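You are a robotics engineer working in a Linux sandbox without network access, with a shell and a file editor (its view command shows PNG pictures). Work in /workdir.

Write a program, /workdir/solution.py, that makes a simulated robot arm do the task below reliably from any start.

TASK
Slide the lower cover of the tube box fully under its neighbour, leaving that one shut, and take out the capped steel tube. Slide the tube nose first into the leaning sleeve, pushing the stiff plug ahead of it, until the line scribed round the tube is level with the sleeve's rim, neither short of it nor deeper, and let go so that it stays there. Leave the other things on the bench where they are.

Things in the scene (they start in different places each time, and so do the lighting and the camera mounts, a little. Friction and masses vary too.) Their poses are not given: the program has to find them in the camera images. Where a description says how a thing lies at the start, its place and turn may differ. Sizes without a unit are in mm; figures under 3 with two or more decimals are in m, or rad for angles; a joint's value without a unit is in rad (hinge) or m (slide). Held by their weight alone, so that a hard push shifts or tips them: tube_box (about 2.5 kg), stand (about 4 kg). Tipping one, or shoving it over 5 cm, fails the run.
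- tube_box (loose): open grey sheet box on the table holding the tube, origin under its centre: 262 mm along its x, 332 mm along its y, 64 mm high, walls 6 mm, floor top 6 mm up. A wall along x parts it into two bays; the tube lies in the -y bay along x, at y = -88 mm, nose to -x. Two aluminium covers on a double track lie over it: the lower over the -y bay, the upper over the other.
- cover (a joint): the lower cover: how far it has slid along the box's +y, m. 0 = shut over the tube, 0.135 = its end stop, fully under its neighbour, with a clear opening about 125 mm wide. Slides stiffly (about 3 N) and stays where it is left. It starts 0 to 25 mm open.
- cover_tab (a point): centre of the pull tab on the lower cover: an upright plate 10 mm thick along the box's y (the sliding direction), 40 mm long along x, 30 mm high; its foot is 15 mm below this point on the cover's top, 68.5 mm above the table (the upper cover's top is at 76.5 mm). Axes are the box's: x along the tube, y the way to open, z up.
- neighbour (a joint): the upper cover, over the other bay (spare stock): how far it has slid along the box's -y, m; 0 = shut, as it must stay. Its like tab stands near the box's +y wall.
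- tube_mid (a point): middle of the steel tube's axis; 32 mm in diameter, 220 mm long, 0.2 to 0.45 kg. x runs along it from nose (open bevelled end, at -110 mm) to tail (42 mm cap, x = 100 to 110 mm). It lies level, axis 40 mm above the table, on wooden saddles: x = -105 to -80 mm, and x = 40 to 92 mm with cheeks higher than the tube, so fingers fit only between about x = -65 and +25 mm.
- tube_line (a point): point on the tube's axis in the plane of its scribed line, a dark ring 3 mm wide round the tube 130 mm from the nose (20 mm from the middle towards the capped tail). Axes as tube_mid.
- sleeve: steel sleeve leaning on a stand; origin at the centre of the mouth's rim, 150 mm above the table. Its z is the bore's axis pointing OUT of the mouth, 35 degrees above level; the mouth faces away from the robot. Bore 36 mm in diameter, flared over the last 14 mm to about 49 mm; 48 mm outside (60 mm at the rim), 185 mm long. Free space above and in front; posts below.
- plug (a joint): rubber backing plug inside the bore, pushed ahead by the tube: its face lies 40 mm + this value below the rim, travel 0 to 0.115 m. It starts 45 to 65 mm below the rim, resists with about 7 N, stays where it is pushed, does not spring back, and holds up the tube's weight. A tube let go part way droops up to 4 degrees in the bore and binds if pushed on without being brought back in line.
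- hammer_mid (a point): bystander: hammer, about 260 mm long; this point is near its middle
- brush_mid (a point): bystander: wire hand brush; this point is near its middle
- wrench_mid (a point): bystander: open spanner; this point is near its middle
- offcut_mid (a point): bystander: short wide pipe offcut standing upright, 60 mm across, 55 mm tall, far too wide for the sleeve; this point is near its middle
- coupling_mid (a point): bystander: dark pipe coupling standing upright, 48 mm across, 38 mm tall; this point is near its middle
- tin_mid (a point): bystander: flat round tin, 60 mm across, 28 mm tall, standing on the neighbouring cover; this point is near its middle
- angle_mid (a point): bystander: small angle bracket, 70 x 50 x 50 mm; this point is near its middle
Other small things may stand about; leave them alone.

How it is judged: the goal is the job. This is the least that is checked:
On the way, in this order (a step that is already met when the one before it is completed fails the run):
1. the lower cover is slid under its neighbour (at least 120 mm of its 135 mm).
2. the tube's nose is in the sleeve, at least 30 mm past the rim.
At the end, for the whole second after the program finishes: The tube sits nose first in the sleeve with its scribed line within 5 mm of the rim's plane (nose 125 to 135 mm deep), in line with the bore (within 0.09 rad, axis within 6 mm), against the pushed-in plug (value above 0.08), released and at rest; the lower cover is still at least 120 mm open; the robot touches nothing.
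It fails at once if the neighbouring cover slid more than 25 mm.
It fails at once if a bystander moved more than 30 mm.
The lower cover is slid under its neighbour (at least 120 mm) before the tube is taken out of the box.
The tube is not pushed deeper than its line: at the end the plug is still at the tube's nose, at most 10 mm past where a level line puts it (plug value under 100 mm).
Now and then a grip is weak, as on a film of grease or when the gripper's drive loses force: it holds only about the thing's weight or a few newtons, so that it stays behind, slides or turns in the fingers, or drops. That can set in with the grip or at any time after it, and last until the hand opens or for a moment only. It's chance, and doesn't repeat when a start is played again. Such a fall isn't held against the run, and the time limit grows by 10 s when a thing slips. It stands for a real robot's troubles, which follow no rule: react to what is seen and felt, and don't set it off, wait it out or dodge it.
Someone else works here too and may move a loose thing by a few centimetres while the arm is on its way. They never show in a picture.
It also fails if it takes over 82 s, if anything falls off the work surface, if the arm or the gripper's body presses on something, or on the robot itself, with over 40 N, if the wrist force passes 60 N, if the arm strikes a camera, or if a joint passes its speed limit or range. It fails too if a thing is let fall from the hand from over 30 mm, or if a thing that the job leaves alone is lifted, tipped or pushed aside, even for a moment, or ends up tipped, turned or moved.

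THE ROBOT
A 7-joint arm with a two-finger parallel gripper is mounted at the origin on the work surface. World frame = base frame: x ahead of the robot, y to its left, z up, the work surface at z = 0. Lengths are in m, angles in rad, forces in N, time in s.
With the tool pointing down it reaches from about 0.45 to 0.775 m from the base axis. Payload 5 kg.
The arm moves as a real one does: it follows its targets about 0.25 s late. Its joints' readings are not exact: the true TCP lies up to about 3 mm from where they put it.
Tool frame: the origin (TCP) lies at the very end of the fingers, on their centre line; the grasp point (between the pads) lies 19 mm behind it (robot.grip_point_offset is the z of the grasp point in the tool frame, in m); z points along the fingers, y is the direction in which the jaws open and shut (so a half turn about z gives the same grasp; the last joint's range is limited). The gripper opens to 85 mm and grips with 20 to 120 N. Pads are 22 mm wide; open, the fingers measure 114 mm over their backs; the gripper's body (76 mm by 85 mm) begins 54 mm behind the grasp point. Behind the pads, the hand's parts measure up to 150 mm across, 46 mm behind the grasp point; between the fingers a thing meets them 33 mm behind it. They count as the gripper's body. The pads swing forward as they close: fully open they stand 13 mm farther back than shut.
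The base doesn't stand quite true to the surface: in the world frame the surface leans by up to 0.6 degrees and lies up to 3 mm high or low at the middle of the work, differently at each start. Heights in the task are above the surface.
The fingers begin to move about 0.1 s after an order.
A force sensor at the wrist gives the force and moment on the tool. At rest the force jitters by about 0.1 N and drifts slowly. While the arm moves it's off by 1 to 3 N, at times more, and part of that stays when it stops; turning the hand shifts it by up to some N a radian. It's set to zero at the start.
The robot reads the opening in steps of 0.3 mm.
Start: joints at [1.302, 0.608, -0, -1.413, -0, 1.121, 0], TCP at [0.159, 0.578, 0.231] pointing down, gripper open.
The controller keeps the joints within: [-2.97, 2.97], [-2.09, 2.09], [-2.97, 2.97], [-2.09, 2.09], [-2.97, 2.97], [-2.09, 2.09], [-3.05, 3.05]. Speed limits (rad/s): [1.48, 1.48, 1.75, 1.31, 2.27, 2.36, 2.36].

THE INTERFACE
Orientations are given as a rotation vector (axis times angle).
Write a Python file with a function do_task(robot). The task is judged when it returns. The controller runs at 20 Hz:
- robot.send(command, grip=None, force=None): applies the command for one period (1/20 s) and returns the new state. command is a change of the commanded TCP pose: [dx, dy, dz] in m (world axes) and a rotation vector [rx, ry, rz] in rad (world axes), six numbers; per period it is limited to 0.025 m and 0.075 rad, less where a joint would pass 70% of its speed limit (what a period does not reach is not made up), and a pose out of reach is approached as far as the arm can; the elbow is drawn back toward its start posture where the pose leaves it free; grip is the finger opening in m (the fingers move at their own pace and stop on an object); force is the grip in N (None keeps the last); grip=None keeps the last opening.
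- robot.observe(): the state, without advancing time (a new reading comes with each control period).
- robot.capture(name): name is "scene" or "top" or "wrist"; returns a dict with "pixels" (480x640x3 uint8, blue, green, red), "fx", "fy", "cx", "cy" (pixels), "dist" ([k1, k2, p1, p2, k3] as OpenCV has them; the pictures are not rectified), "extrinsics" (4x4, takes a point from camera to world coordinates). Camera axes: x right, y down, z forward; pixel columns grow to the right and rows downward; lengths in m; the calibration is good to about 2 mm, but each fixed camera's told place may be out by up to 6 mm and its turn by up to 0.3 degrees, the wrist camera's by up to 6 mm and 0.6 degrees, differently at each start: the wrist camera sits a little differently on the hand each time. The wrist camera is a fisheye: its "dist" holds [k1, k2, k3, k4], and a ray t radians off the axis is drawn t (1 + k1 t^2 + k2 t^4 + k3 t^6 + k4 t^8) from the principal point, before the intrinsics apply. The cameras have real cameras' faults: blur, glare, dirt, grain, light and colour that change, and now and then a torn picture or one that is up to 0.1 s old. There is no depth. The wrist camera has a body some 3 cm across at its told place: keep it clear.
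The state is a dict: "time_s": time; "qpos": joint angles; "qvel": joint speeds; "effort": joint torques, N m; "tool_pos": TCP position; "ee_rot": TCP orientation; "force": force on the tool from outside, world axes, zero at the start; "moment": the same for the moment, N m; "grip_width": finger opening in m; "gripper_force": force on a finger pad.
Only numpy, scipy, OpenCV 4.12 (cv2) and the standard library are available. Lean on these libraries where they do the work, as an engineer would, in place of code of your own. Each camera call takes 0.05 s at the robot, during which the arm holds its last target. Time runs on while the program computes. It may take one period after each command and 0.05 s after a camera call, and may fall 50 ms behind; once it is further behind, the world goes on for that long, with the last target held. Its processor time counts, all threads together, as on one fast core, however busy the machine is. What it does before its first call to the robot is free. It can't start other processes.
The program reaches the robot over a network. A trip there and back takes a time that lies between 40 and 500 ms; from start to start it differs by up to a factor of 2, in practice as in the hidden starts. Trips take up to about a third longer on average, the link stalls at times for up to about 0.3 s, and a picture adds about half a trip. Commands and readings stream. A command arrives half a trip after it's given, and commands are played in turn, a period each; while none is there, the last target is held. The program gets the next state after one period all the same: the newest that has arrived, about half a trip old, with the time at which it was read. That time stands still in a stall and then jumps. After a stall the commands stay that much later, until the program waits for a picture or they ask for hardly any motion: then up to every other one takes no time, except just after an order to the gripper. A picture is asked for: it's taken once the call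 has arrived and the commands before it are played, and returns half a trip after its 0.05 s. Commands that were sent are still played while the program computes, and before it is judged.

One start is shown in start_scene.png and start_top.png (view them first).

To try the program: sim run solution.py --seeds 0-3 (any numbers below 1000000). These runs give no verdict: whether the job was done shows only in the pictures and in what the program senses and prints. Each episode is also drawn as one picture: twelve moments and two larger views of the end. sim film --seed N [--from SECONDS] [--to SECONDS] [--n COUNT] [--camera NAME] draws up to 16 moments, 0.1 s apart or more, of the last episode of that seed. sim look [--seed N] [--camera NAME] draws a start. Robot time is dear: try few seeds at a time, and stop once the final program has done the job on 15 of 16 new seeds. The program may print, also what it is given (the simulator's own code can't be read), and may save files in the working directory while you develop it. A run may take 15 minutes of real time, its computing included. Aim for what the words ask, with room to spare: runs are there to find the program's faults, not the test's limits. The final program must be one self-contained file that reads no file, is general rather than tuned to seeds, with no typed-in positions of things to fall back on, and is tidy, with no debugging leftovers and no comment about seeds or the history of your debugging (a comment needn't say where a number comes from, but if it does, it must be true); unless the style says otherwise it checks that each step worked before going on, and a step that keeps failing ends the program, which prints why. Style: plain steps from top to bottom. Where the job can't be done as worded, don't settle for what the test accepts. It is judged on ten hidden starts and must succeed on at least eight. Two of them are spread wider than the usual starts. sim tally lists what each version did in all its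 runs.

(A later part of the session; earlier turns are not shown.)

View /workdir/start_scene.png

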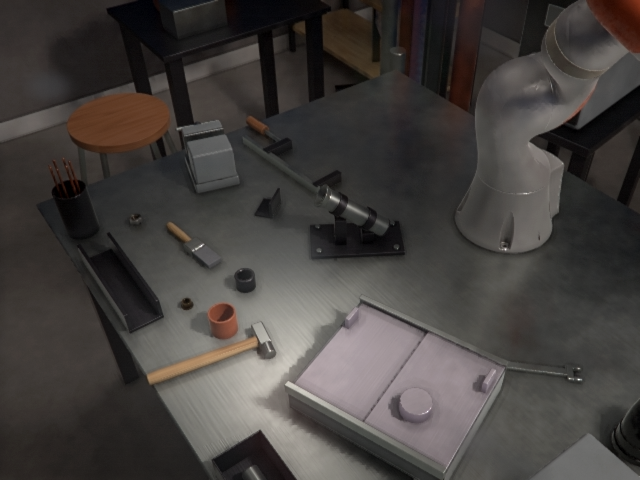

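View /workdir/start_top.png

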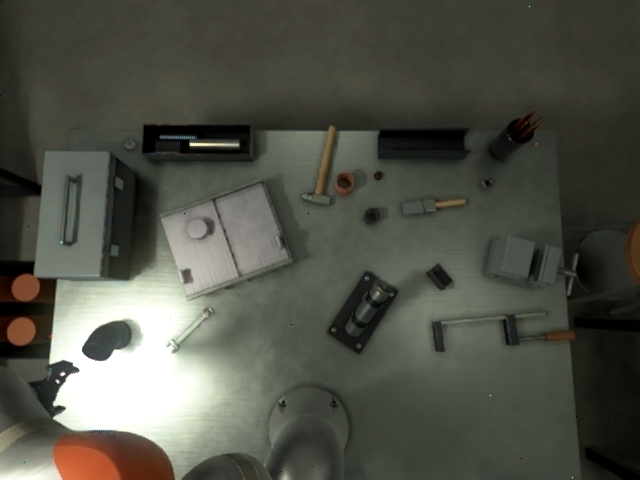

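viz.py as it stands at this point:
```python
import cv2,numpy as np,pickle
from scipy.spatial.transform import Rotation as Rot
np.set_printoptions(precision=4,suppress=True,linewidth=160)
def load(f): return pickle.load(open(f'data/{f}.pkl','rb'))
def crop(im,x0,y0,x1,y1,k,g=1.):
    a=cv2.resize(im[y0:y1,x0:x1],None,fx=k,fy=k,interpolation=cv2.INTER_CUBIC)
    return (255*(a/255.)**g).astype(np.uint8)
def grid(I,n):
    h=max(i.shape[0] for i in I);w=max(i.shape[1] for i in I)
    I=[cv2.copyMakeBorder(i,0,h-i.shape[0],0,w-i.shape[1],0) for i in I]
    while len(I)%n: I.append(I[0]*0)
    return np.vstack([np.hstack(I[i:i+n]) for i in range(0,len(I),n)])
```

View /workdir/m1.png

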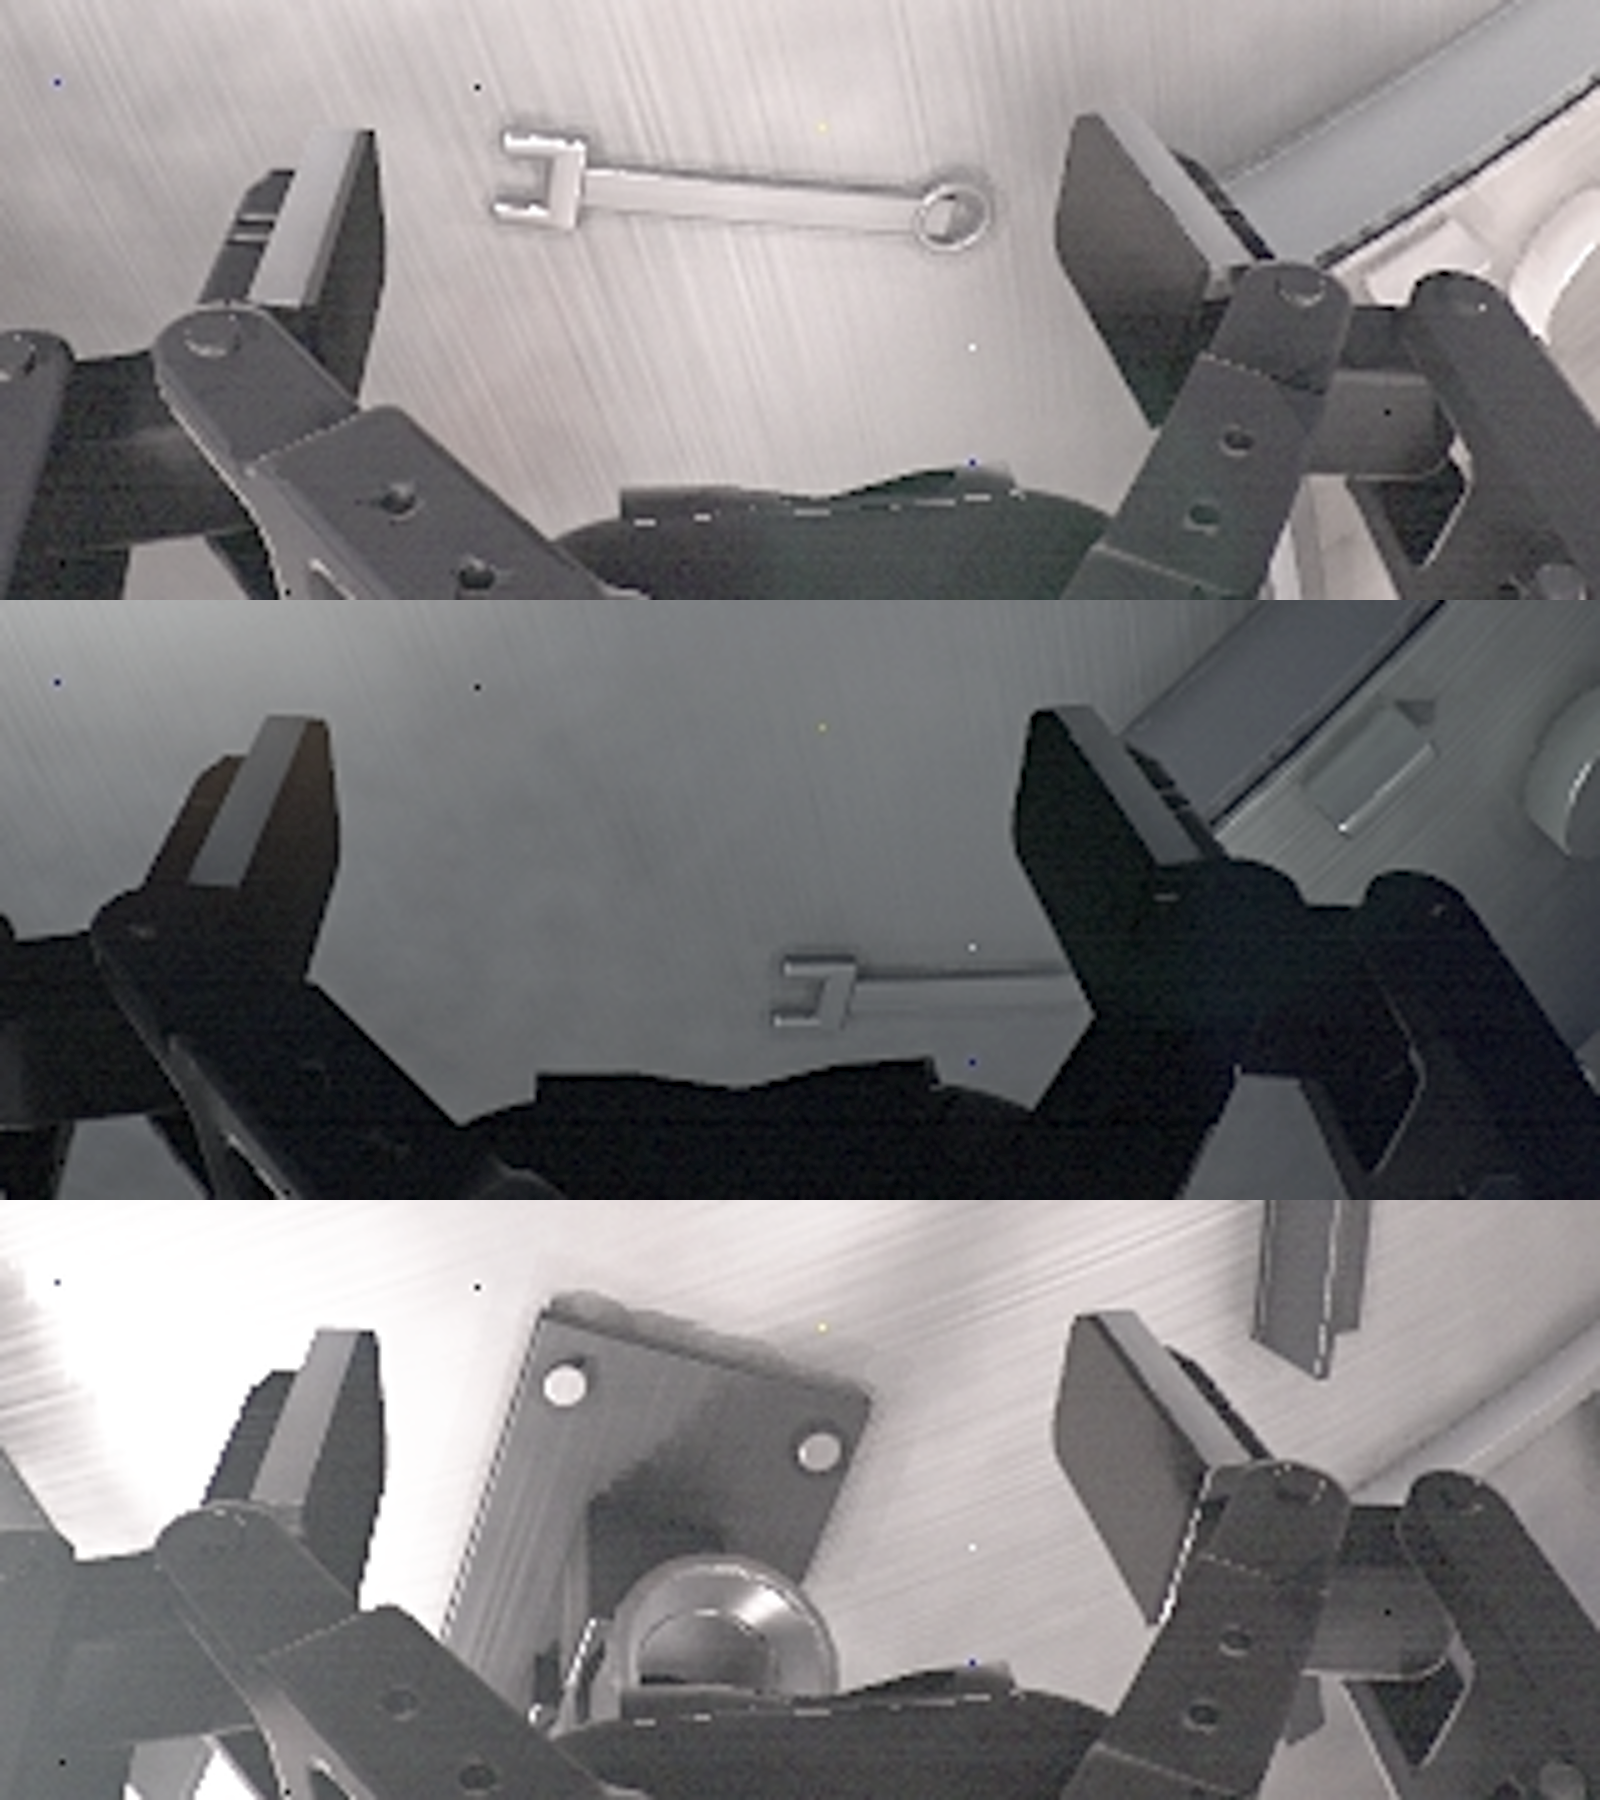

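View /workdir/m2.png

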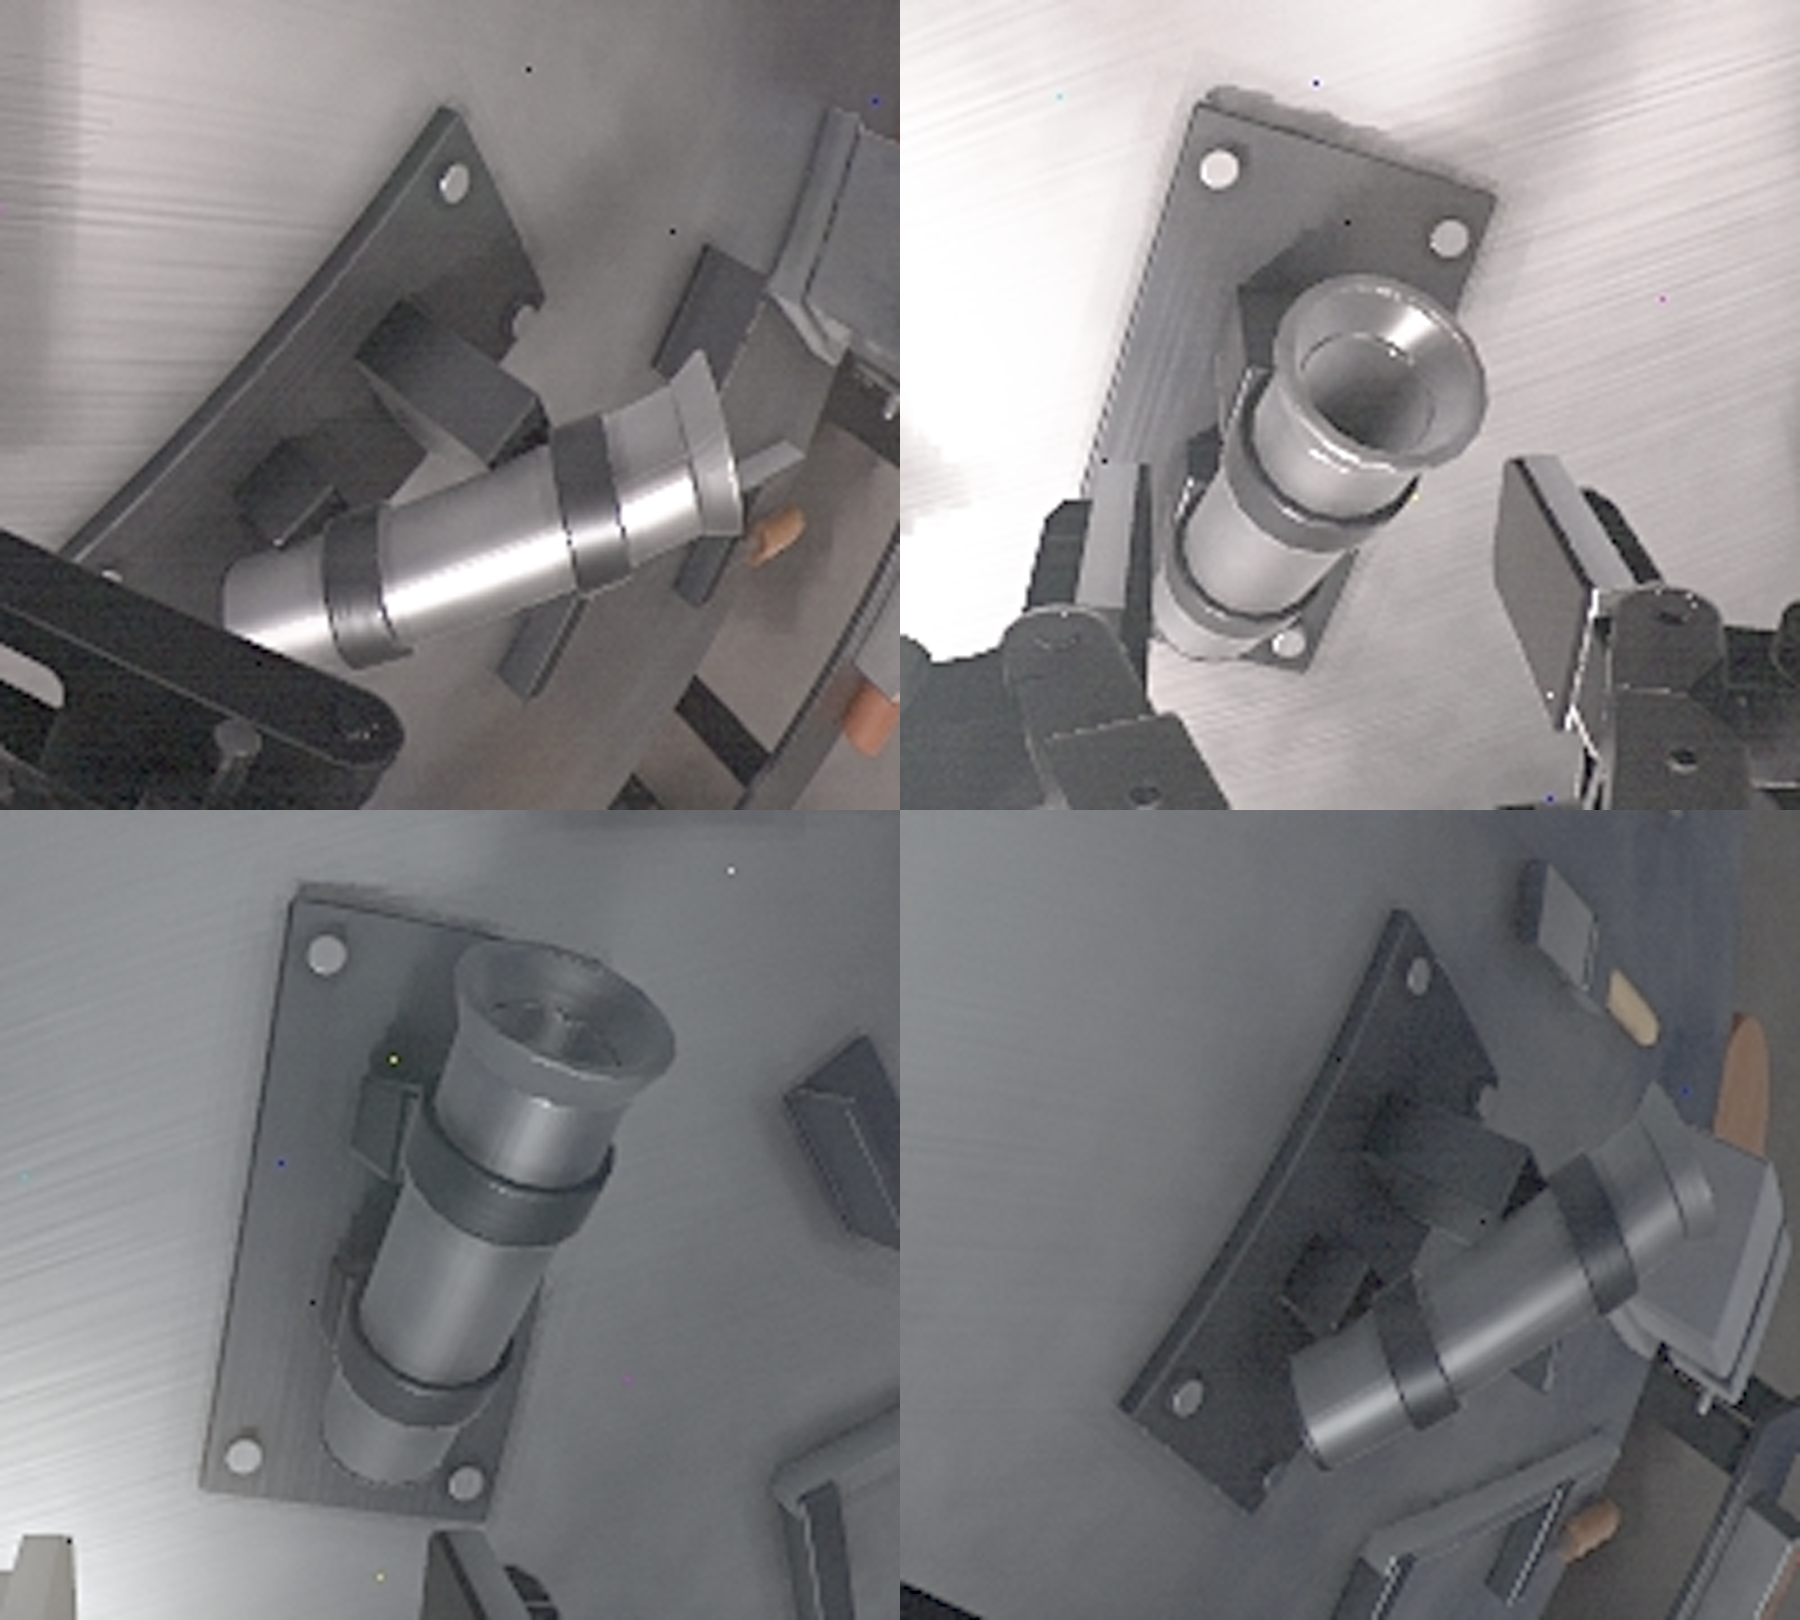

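```bash
cd /workdir; cat > lib0.py <<'E'
import cv2, numpy as np
from scipy.spatial.transform import Rotation as Rot
MM=1e-3
def frame(pos=(0,0,0),rot=None):
    T=np.eye(4);T[:3,3]=pos
    if rot is not None: T[:3,:3]=rot.as_matrix()
    return T
def apply(T,p): return np.asarray(p)@T[:3,:3].T+T[:3,3]
class View:
    def __init__(s,shot,pose=None):
        s.shot=shot; s.fish=len(shot['dist'])==4
        s.pose=shot['extrinsics'] if pose is None else pose
        g=cv2.cvtColor(shot['pixels'],cv2.COLOR_BGR2GRAY)
        med=cv2.medianBlur(g,3); g=np.where(cv2.absdiff(g,med)>60,med,g)
        s.grey=cv2.GaussianBlur(np.log(g.astype(np.float32)+20),(0,0),.8)
    def project(s,p):
        c=(p-s.pose[:3,3])@s.pose[:3,:3]; k=s.shot['dist']
        if s.fish:
            r=np.hypot(c[...,0],c[...,1])+1e-12;t=np.arctan2(r,c[...,2]);t2=t*t
            g=t*(1+t2*(k[0]+t2*(k[1]+t2*(k[2]+t2*k[3]))))/r
        else:
            r2=(c[...,0]**2+c[...,1]**2)/c[...,2]**2; g=(1+k[0]*r2)/c[...,2]
        return c[...,:2]*g[...,None]*[s.shot['fx'],s.shot['fy']]+[s.shot['cx'],s.shot['cy']]
    def ray(s,uv):
        from scipy.optimize import least_squares
        f=lambda a:s.pose[:3,:3]@np.r_[a,1]
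        d=f(least_squares(lambda a:s.project(s.pose[:3,3]+f(a))-uv,[0,0]).x);return d/np.linalg.norm(d)
    def rect(s,T,xs,ys):
        X,Y=np.meshgrid(xs,ys,indexing='ij');uv=s.project(apply(T,np.dstack([X,Y,0*X]))).astype(np.float32)
        return cv2.remap(s.shot['pixels'],uv[...,0],uv[...,1],cv2.INTER_CUBIC)
def tool(st): return frame(st['tool_pos'],Rot.from_rotvec(st['ee_rot']))
E
cat > t1.py <<'E'
from viz import *; from lib0 import *
from scipy.optimize import least_squares
a,_=load('p1_1');b,_=load('p1_2')
# clicked: grey side tip inner corner, outer corner, base inner, base outer, far tip corner
for c,pts,oy in ((a[2],[(358,130),(318,130),(303,305),(248,303),(386,272),(1097,113),(1132,111),(1208,270),(1056,245)],0),(b[2],[(308,716),(267,716),(239,886),(189,883),(340,858),(1056,707),(1090,705),(1160,863),(1013,845)],600)):
    uv=(np.array(pts)-[0,oy]+.5)/5-.5+[200,265]
    M=np.linalg.inv(tool(c['state']))@c['extrinsics']
    def P(q):
        y0=42.68+q[0];y1=42.68+q[1];t=-13.2;L=q[2]
        return np.array([(11,-y0,t),(11,-y1,t),(11,-y0,t-L),(11,-y1,t-L),(-11,-42.68,t),(11,y0,t),(11,y1,t),(11,y0,t-L),(-11,42.68,t)])*MM
    def res(x):
        v=View.__new__(View);v.shot=c;v.fish=True;v.pose=frame(x[:3]*MM)@M@frame(rot=Rot.from_rotvec(x[3:6]*.01))
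        return np.r_[(v.project(P(x[6:]))-uv).ravel(),x[3:6]*.7]
    r=least_squares(res,[0,0,0,0,0,0,1,7,37.5]);print(r.x,r.fun)
E
python3 t1.py
```

```text
[ 5.7265 -2.5069  6.0468 -1.1412  0.1593  0.876   1.7306  6.8398 34.1392] [ 0.2149 -0.6192 -0.2571 -0.8093 -0.3018  0.1567  0.2866 -0.0309  0.7581  0.9997 -0.2821 -0.6985  0.0237 -0.8134  0.0235 -0.1497 -0.4624  2.2261 -0.7989
  0.1115  0.6132]
[ 4.4902  3.02    5.1324 -0.9676  0.2815  0.3901  2.1295  7.0705 33.9844] [-0.0689 -0.468   0.1056 -0.7201 -0.1599 -0.024   0.0764 -0.1141  0.6719  1.2993 -0.3184 -0.6367  0.1414 -0.6598 -0.0075  0.1223 -0.4004  1.4151 -0.6773
  0.197   0.2731]
```

```bash
cd /workdir; cat > probe2.py <<'E'
import numpy as np, pickle, time, os
from scipy.spatial.transform import Rotation as Rot
def hand(yaw,tilt=0,roll=0):
    return Rot.from_euler('z',yaw)*Rot.from_euler('x',roll)*Rot.from_euler('y',-tilt)*Rot.from_euler('x',np.pi)
def do_task(robot):
    s=robot.observe(); P=[s['tool_pos'].copy(),Rot.from_rotvec(s['ee_rot'])]
    out=[]
    def move(p,R,grip=None):
        dp=np.array(p)-P[0]; dr=(R*P[1].inv()).as_rotvec()
        n=int(max(np.linalg.norm(dp)/.25,np.linalg.norm(dr)/.7,.5)*20)
        u=np.diff((1-np.cos(np.linspace(0,np.pi,n+1)))/2)
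        for k in u:
            P[0]=P[0]+dp*k;P[1]=Rot.from_rotvec(dr*k)*P[1]
            robot.send(np.r_[dp*k,dr*k],grip=grip)
        for i in range(14): s=robot.send(np.zeros(6))
        cap('wrist')
    def cap(n):
        c=robot.capture(n); c['name']=n; c['state']=robot.observe(); out.append(c)
    for n in ['top','scene','wrist']: cap(n)
    move([.50,.22,.18],hand(1.2))
    move([.46,.24,.18],hand(0,0))
    move([.52,.16,.18],hand(-1.2))
    move([.50,-.14,.23],hand(-1.5,0,0))
    move([.52,-.16,.23],hand(-.3,0,-.5),.05)
    move([.48,-.19,.23],hand(-.3,-.4),.03)
    move([.52,-.24,.23],hand(-.3,0,.5),0)
    move([.50,-.25,.23],hand(1.1,0,0),.085)
    i=len(os.listdir('data'))
    pickle.dump((out,None),open(f'data/p2_{i}.pkl','wb'))
E
sim run probe2.py --seeds 2-3; python3 -c "
from viz import *
for f in (3,4):
  a,_=load(f'p2_{f}');cv2.imwrite(f'm{f-2}.png',grid([c['pixels'] for c in a[2:]],3))"
```

View /workdir/m1.png

View /workdir/m2.png

```text
seed 2: ran (21.15 s)
  peaks (forces smoothed over 0.04 s; joint_speed as a share of its limit): {'wrist_N': 1.71, 'joint_speed': 0.44}
seed 3: ran (21.43 s)
  peaks (forces smoothed over 0.04 s; joint_speed as a share of its limit): {'wrist_N': 1.7, 'joint_speed': 0.44}; upsets: ['stand was moved 25 mm at 9.8 s']
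seed 2 drawn, picture: /workdir/pics/film_5_2.png
seed 3 drawn, picture: /workdir/pics/film_5_3.png
2 run
```

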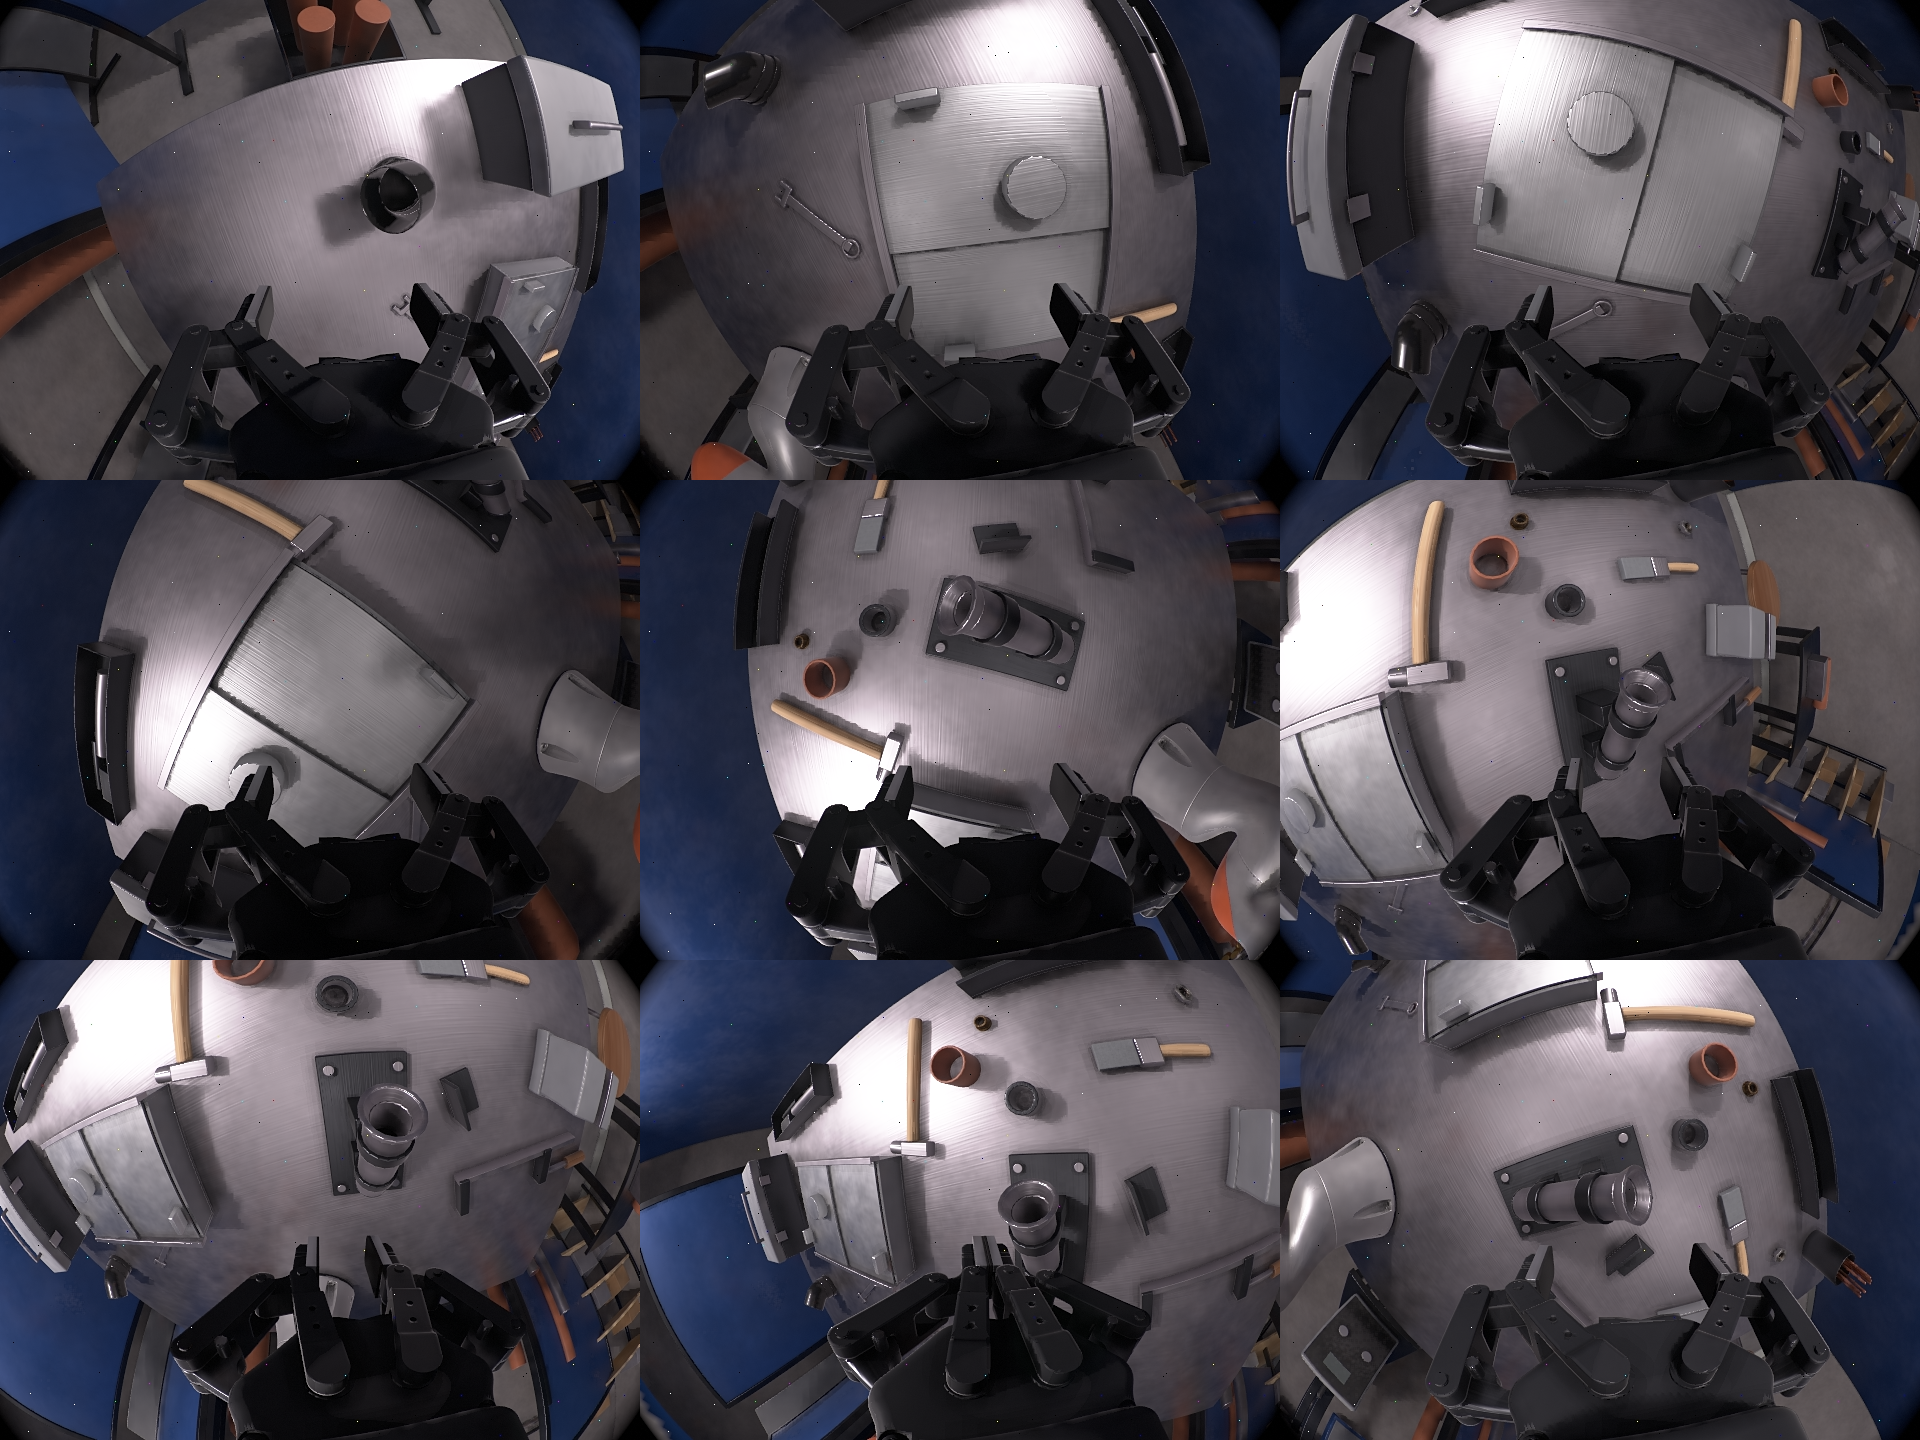

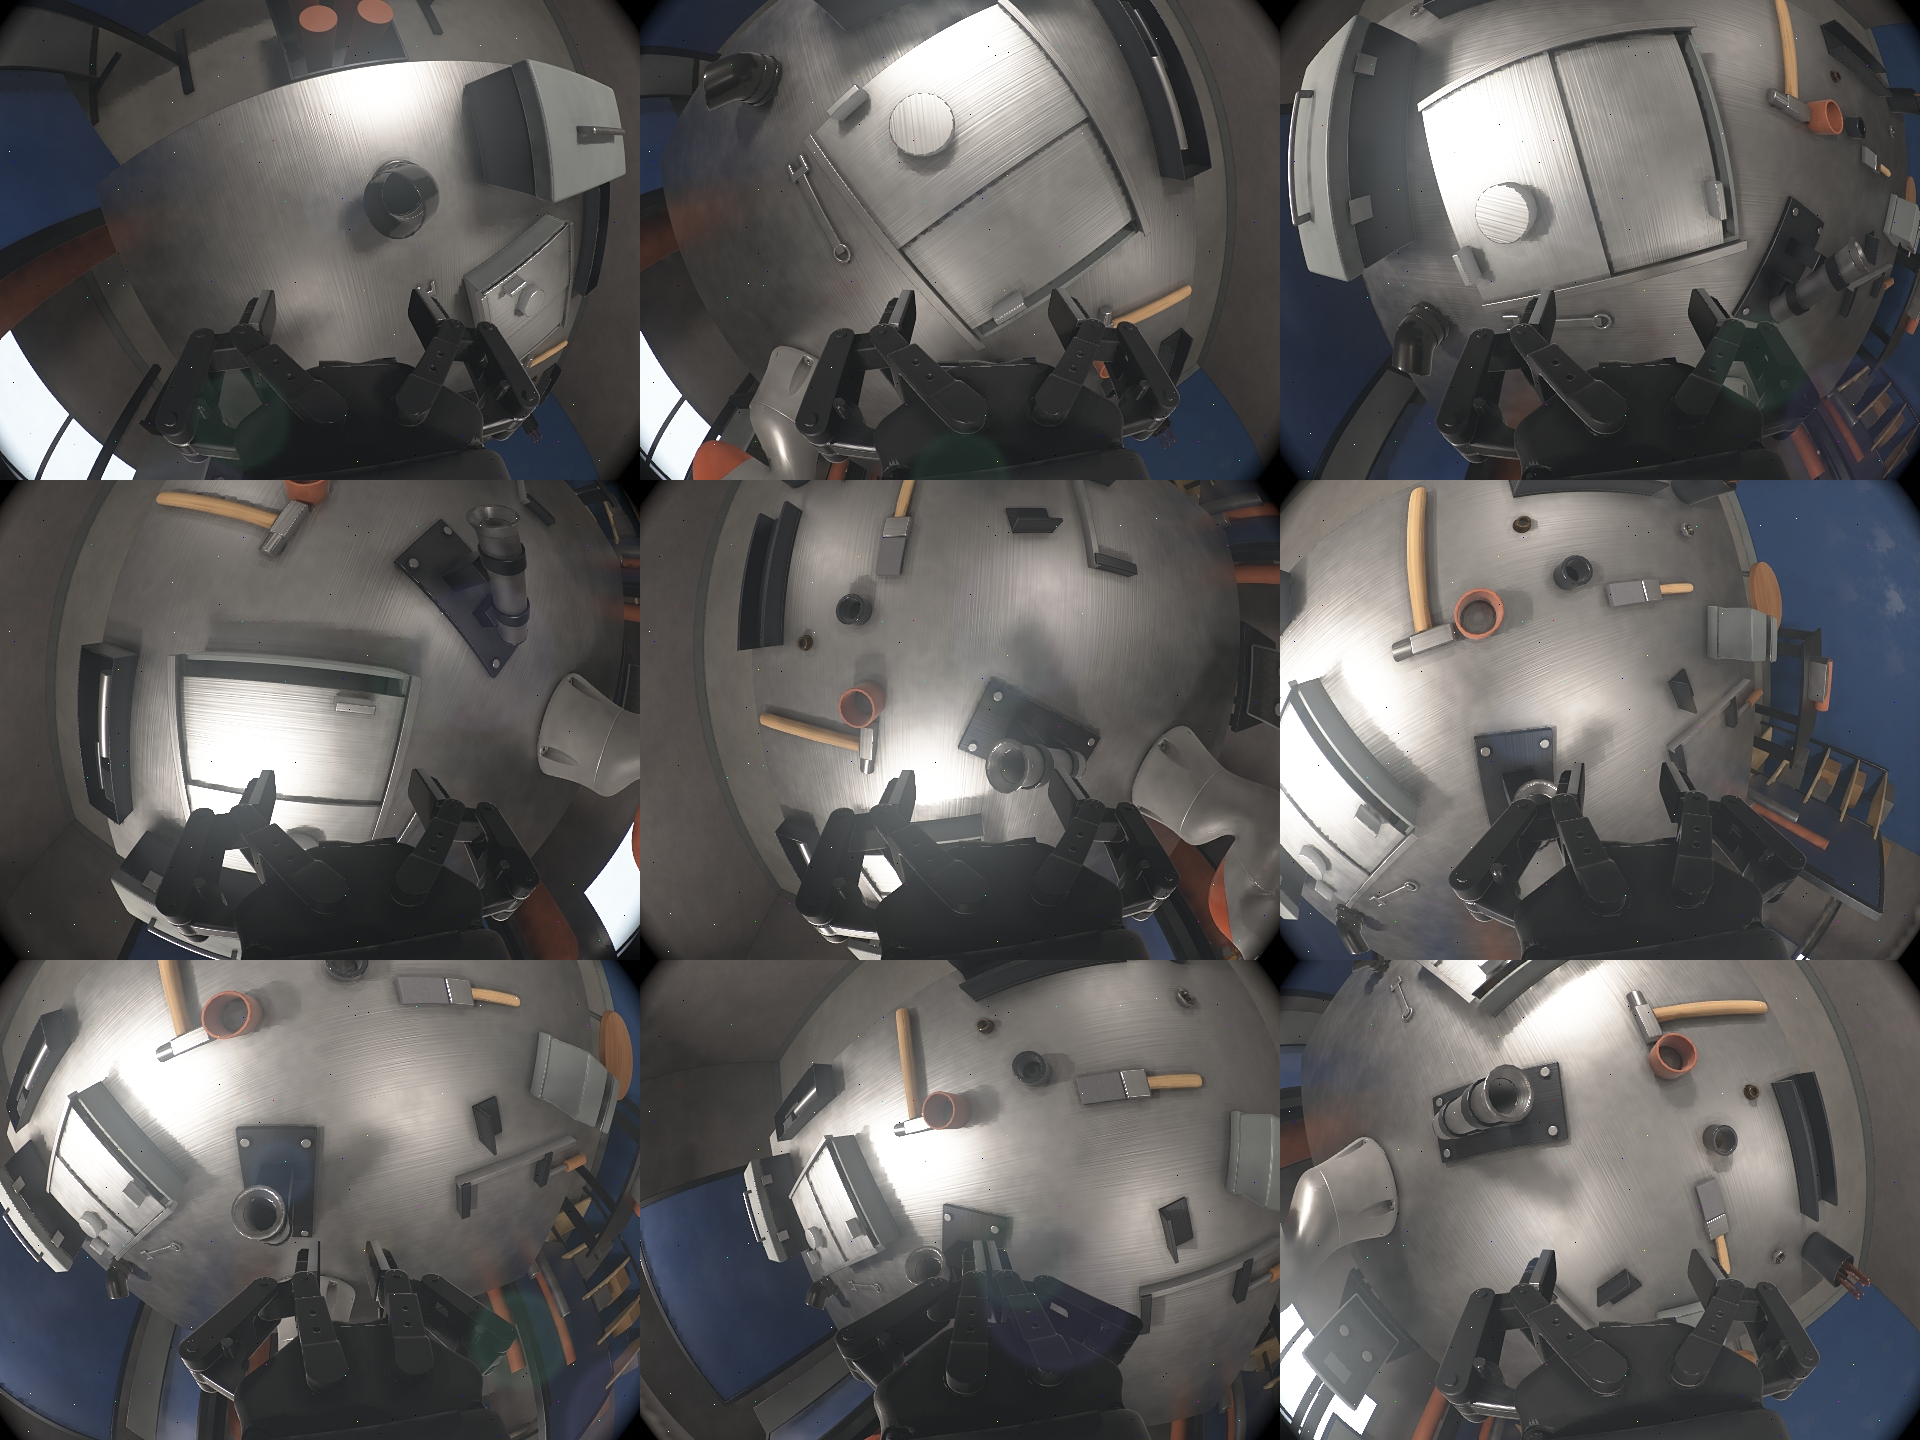

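```bash
cd /workdir; cat > t2.py <<'E'
from viz import *; from lib0 import *
from scipy.optimize import least_squares
def blob(im,uv):
    g=cv2.cvtColor(im,cv2.COLOR_BGR2GRAY).astype(float);uv=np.array(uv,float)
    for i in range(3):
        x,y=np.round(uv).astype(int);w=g[y-7:y+8,x-7:x+8];Y,X=np.mgrid[-7:8,-7:8]
        lo=np.percentile(w,40);hi=np.median(w[5:10,5:10]);m=np.clip((w-lo)/(hi-lo)*2-.5,0,1)*(X*X+Y*Y<42)
        uv=np.array([x+(m*X).sum()/m.sum(),y+(m*Y).sum()/m.sum()])
    return uv
S={'p2_3':{4:{0:(301,168),2:(421,201),3:(434,145)},5:{0:(275,188),1:(333,180)},6:{0:(329,110),1:(401,104),2:(341,228)},7:{0:(379,208),1:(438,207)},8:{0:(343,178),2:(230,217),3:(246,268)}},
'p2_4':{4:{0:(335,267),1:(358,215),3:(450,262)},5:{0:(205,271),1:(265,263)},6:{0:(245,183),1:(308,182),3:(308,269)},7:{0:(312,255),1:(356,264)},8:{0:(266,112),1:(274,171),2:(158,141),3:(165,195)}}}
for f,O in S.items():
    a,_=load(f);a=a[2:]
    obs=[(a[i],j,blob(a[i]['pixels'],uv)) for i in O for j,uv in O[i].items()]
    V={id(c):View(c) for c in a}
    def res(x):
        T=frame(x[6:9]*MM,Rot.from_rotvec(x[9:12]));B=np.array([(0,x[13],0),(0,-x[13],0),(-x[12],x[13],0),(-x[12],-x[13],0)])*MM;r=[]
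        for c,j,uv in obs:
            H=tool(c['state']);v=V[id(c)];v.pose=H@frame(x[:3]*MM)@np.linalg.inv(H)@c['extrinsics']@frame(rot=Rot.from_rotvec(x[3:6]*.01))
            r+=list(v.project(apply(T,B[j]))-uv)
        return np.r_[r,x[3:6]*.3]
    r=least_squares(res,[0,0,0,0,0,0,500,-200,15,0,0,-.2,170,40],loss='soft_l1');print(r.x,r.fun.std())
    print(np.sqrt(np.diag(np.linalg.inv(r.jac.T@r.jac)))*r.fun.std())
    cv2.imwrite(f'm{f[-1]}.png',grid([crop(c['pixels'],200,265,520,385,5,.6) for c in (a[0],a[4],a[7])],1))
    np.save(f'data/{f}_x.npy',r.x)
    # back-project pad model
    x=r.x;out=[]
    for c in (a[0],a[4],a[6],a[7]):
        H=tool(c['state']);v=V[id(c)];v.pose=frame(x[:3]*MM)@np.linalg.inv(H)@c['extrinsics']@frame(rot=Rot.from_rotvec(x[3:6]*.01))
        w=c['state']['grip_width']*500;t=-(57.2-np.sqrt(57.5**2-(w-5.7)**2))
        im=crop(c['pixels'],220,265,480,355,7,.6)
        for s in(1,-1):
            p=(v.project(np.array([(11,s*w,t),(-11,s*w,t),(-11,s*w,t-37.5),(11,s*w,t-37.5)])*MM)-[220,265]+.5)*7
            cv2.polylines(im,[p.astype(np.int32)],True,(0,0,255))
        out.append(im)
    cv2.imwrite(f'm{f[-1]}.png',grid(out[1:],1))
E
python3 t2.py
```

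View /workdir/m3.png

View /workdir/m4.png

```text
[  -5.2375   10.1059   -2.2789    2.042    -1.9095   -1.9767  539.1982 -254.73      7.8151   -0.052     0.002    -0.1527  193.5782   46.0431] 0.9720511126363519
[8.1106 7.5192 4.7316 2.2156 1.6395 1.6084 1.1595 1.8514 4.3553 0.0384 0.0373 0.0117 5.2298 1.1551]
/workdir/t2.py:7: RuntimeWarning: divide by zero encountered in divide
  lo=np.percentile(w,40);hi=np.median(w[5:10,5:10]);m=np.clip((w-lo)/(hi-lo)*2-.5,0,1)*(X*X+Y*Y<42)
/workdir/t2.py:7: RuntimeWarning: invalid value encountered in divide
  lo=np.percentile(w,40);hi=np.median(w[5:10,5:10]);m=np.clip((w-lo)/(hi-lo)*2-.5,0,1)*(X*X+Y*Y<42)
/workdir/t2.py:6: RuntimeWarning: invalid value encountered in cast
  x,y=np.round(uv).astype(int);w=g[y-7:y+8,x-7:x+8];Y,X=np.mgrid[-7:8,-7:8]
/workdir/t2.py:6: RuntimeWarning: overflow encountered in scalar subtract
  x,y=np.round(uv).astype(int);w=g[y-7:y+8,x-7:x+8];Y,X=np.mgrid[-7:8,-7:8]
Traceback (most recent call last):
  File "/workdir/t2.py", line 14, in <module>
    obs=[(a[i],j,blob(a[i]['pixels'],uv)) for i in O for j,uv in O[i].items()]
                 ~~~~^^^^^^^^^^^^^^^^^^^
  File "/workdir/t2.py", line 7, in blob
    lo=np.percentile(w,40);hi=np.median(w[5:10,5:10]);m=np.clip((w-lo)/(hi-lo)*2-.5,0,1)*(X*X+Y*Y<42)
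IndexError: index -1 is out of bounds for axis 0 with size 0
```

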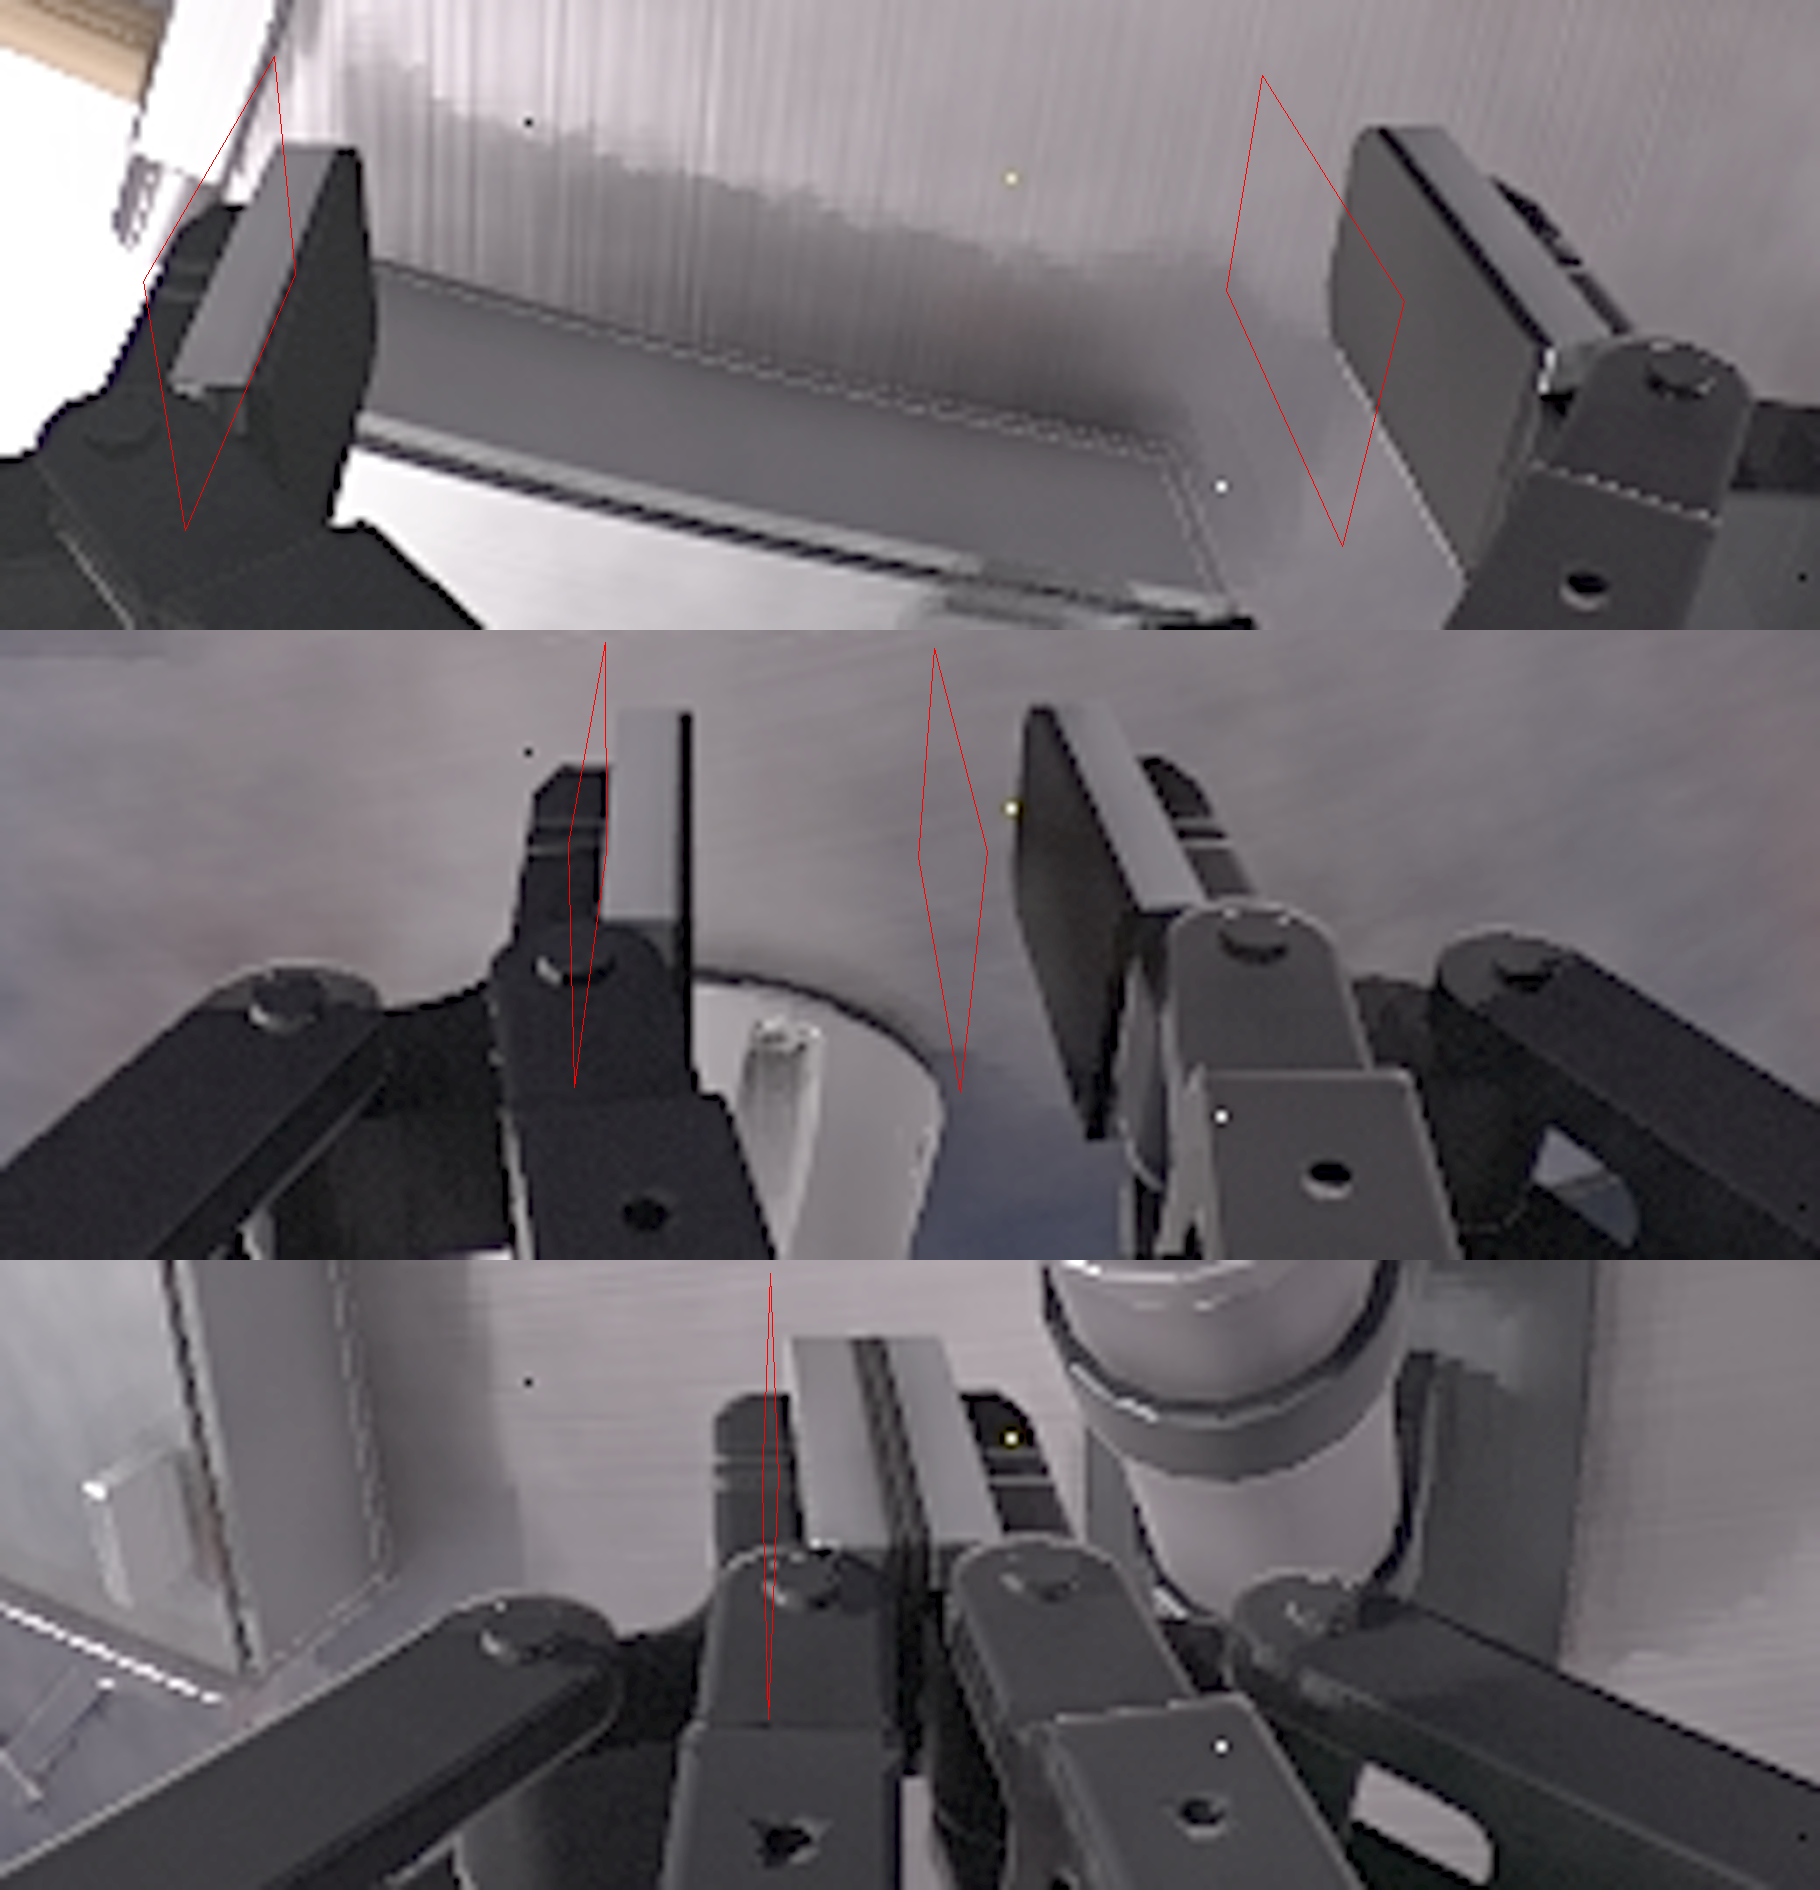

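```text
The path /workdir/m4.png does not exist. Please provide a valid path.
```

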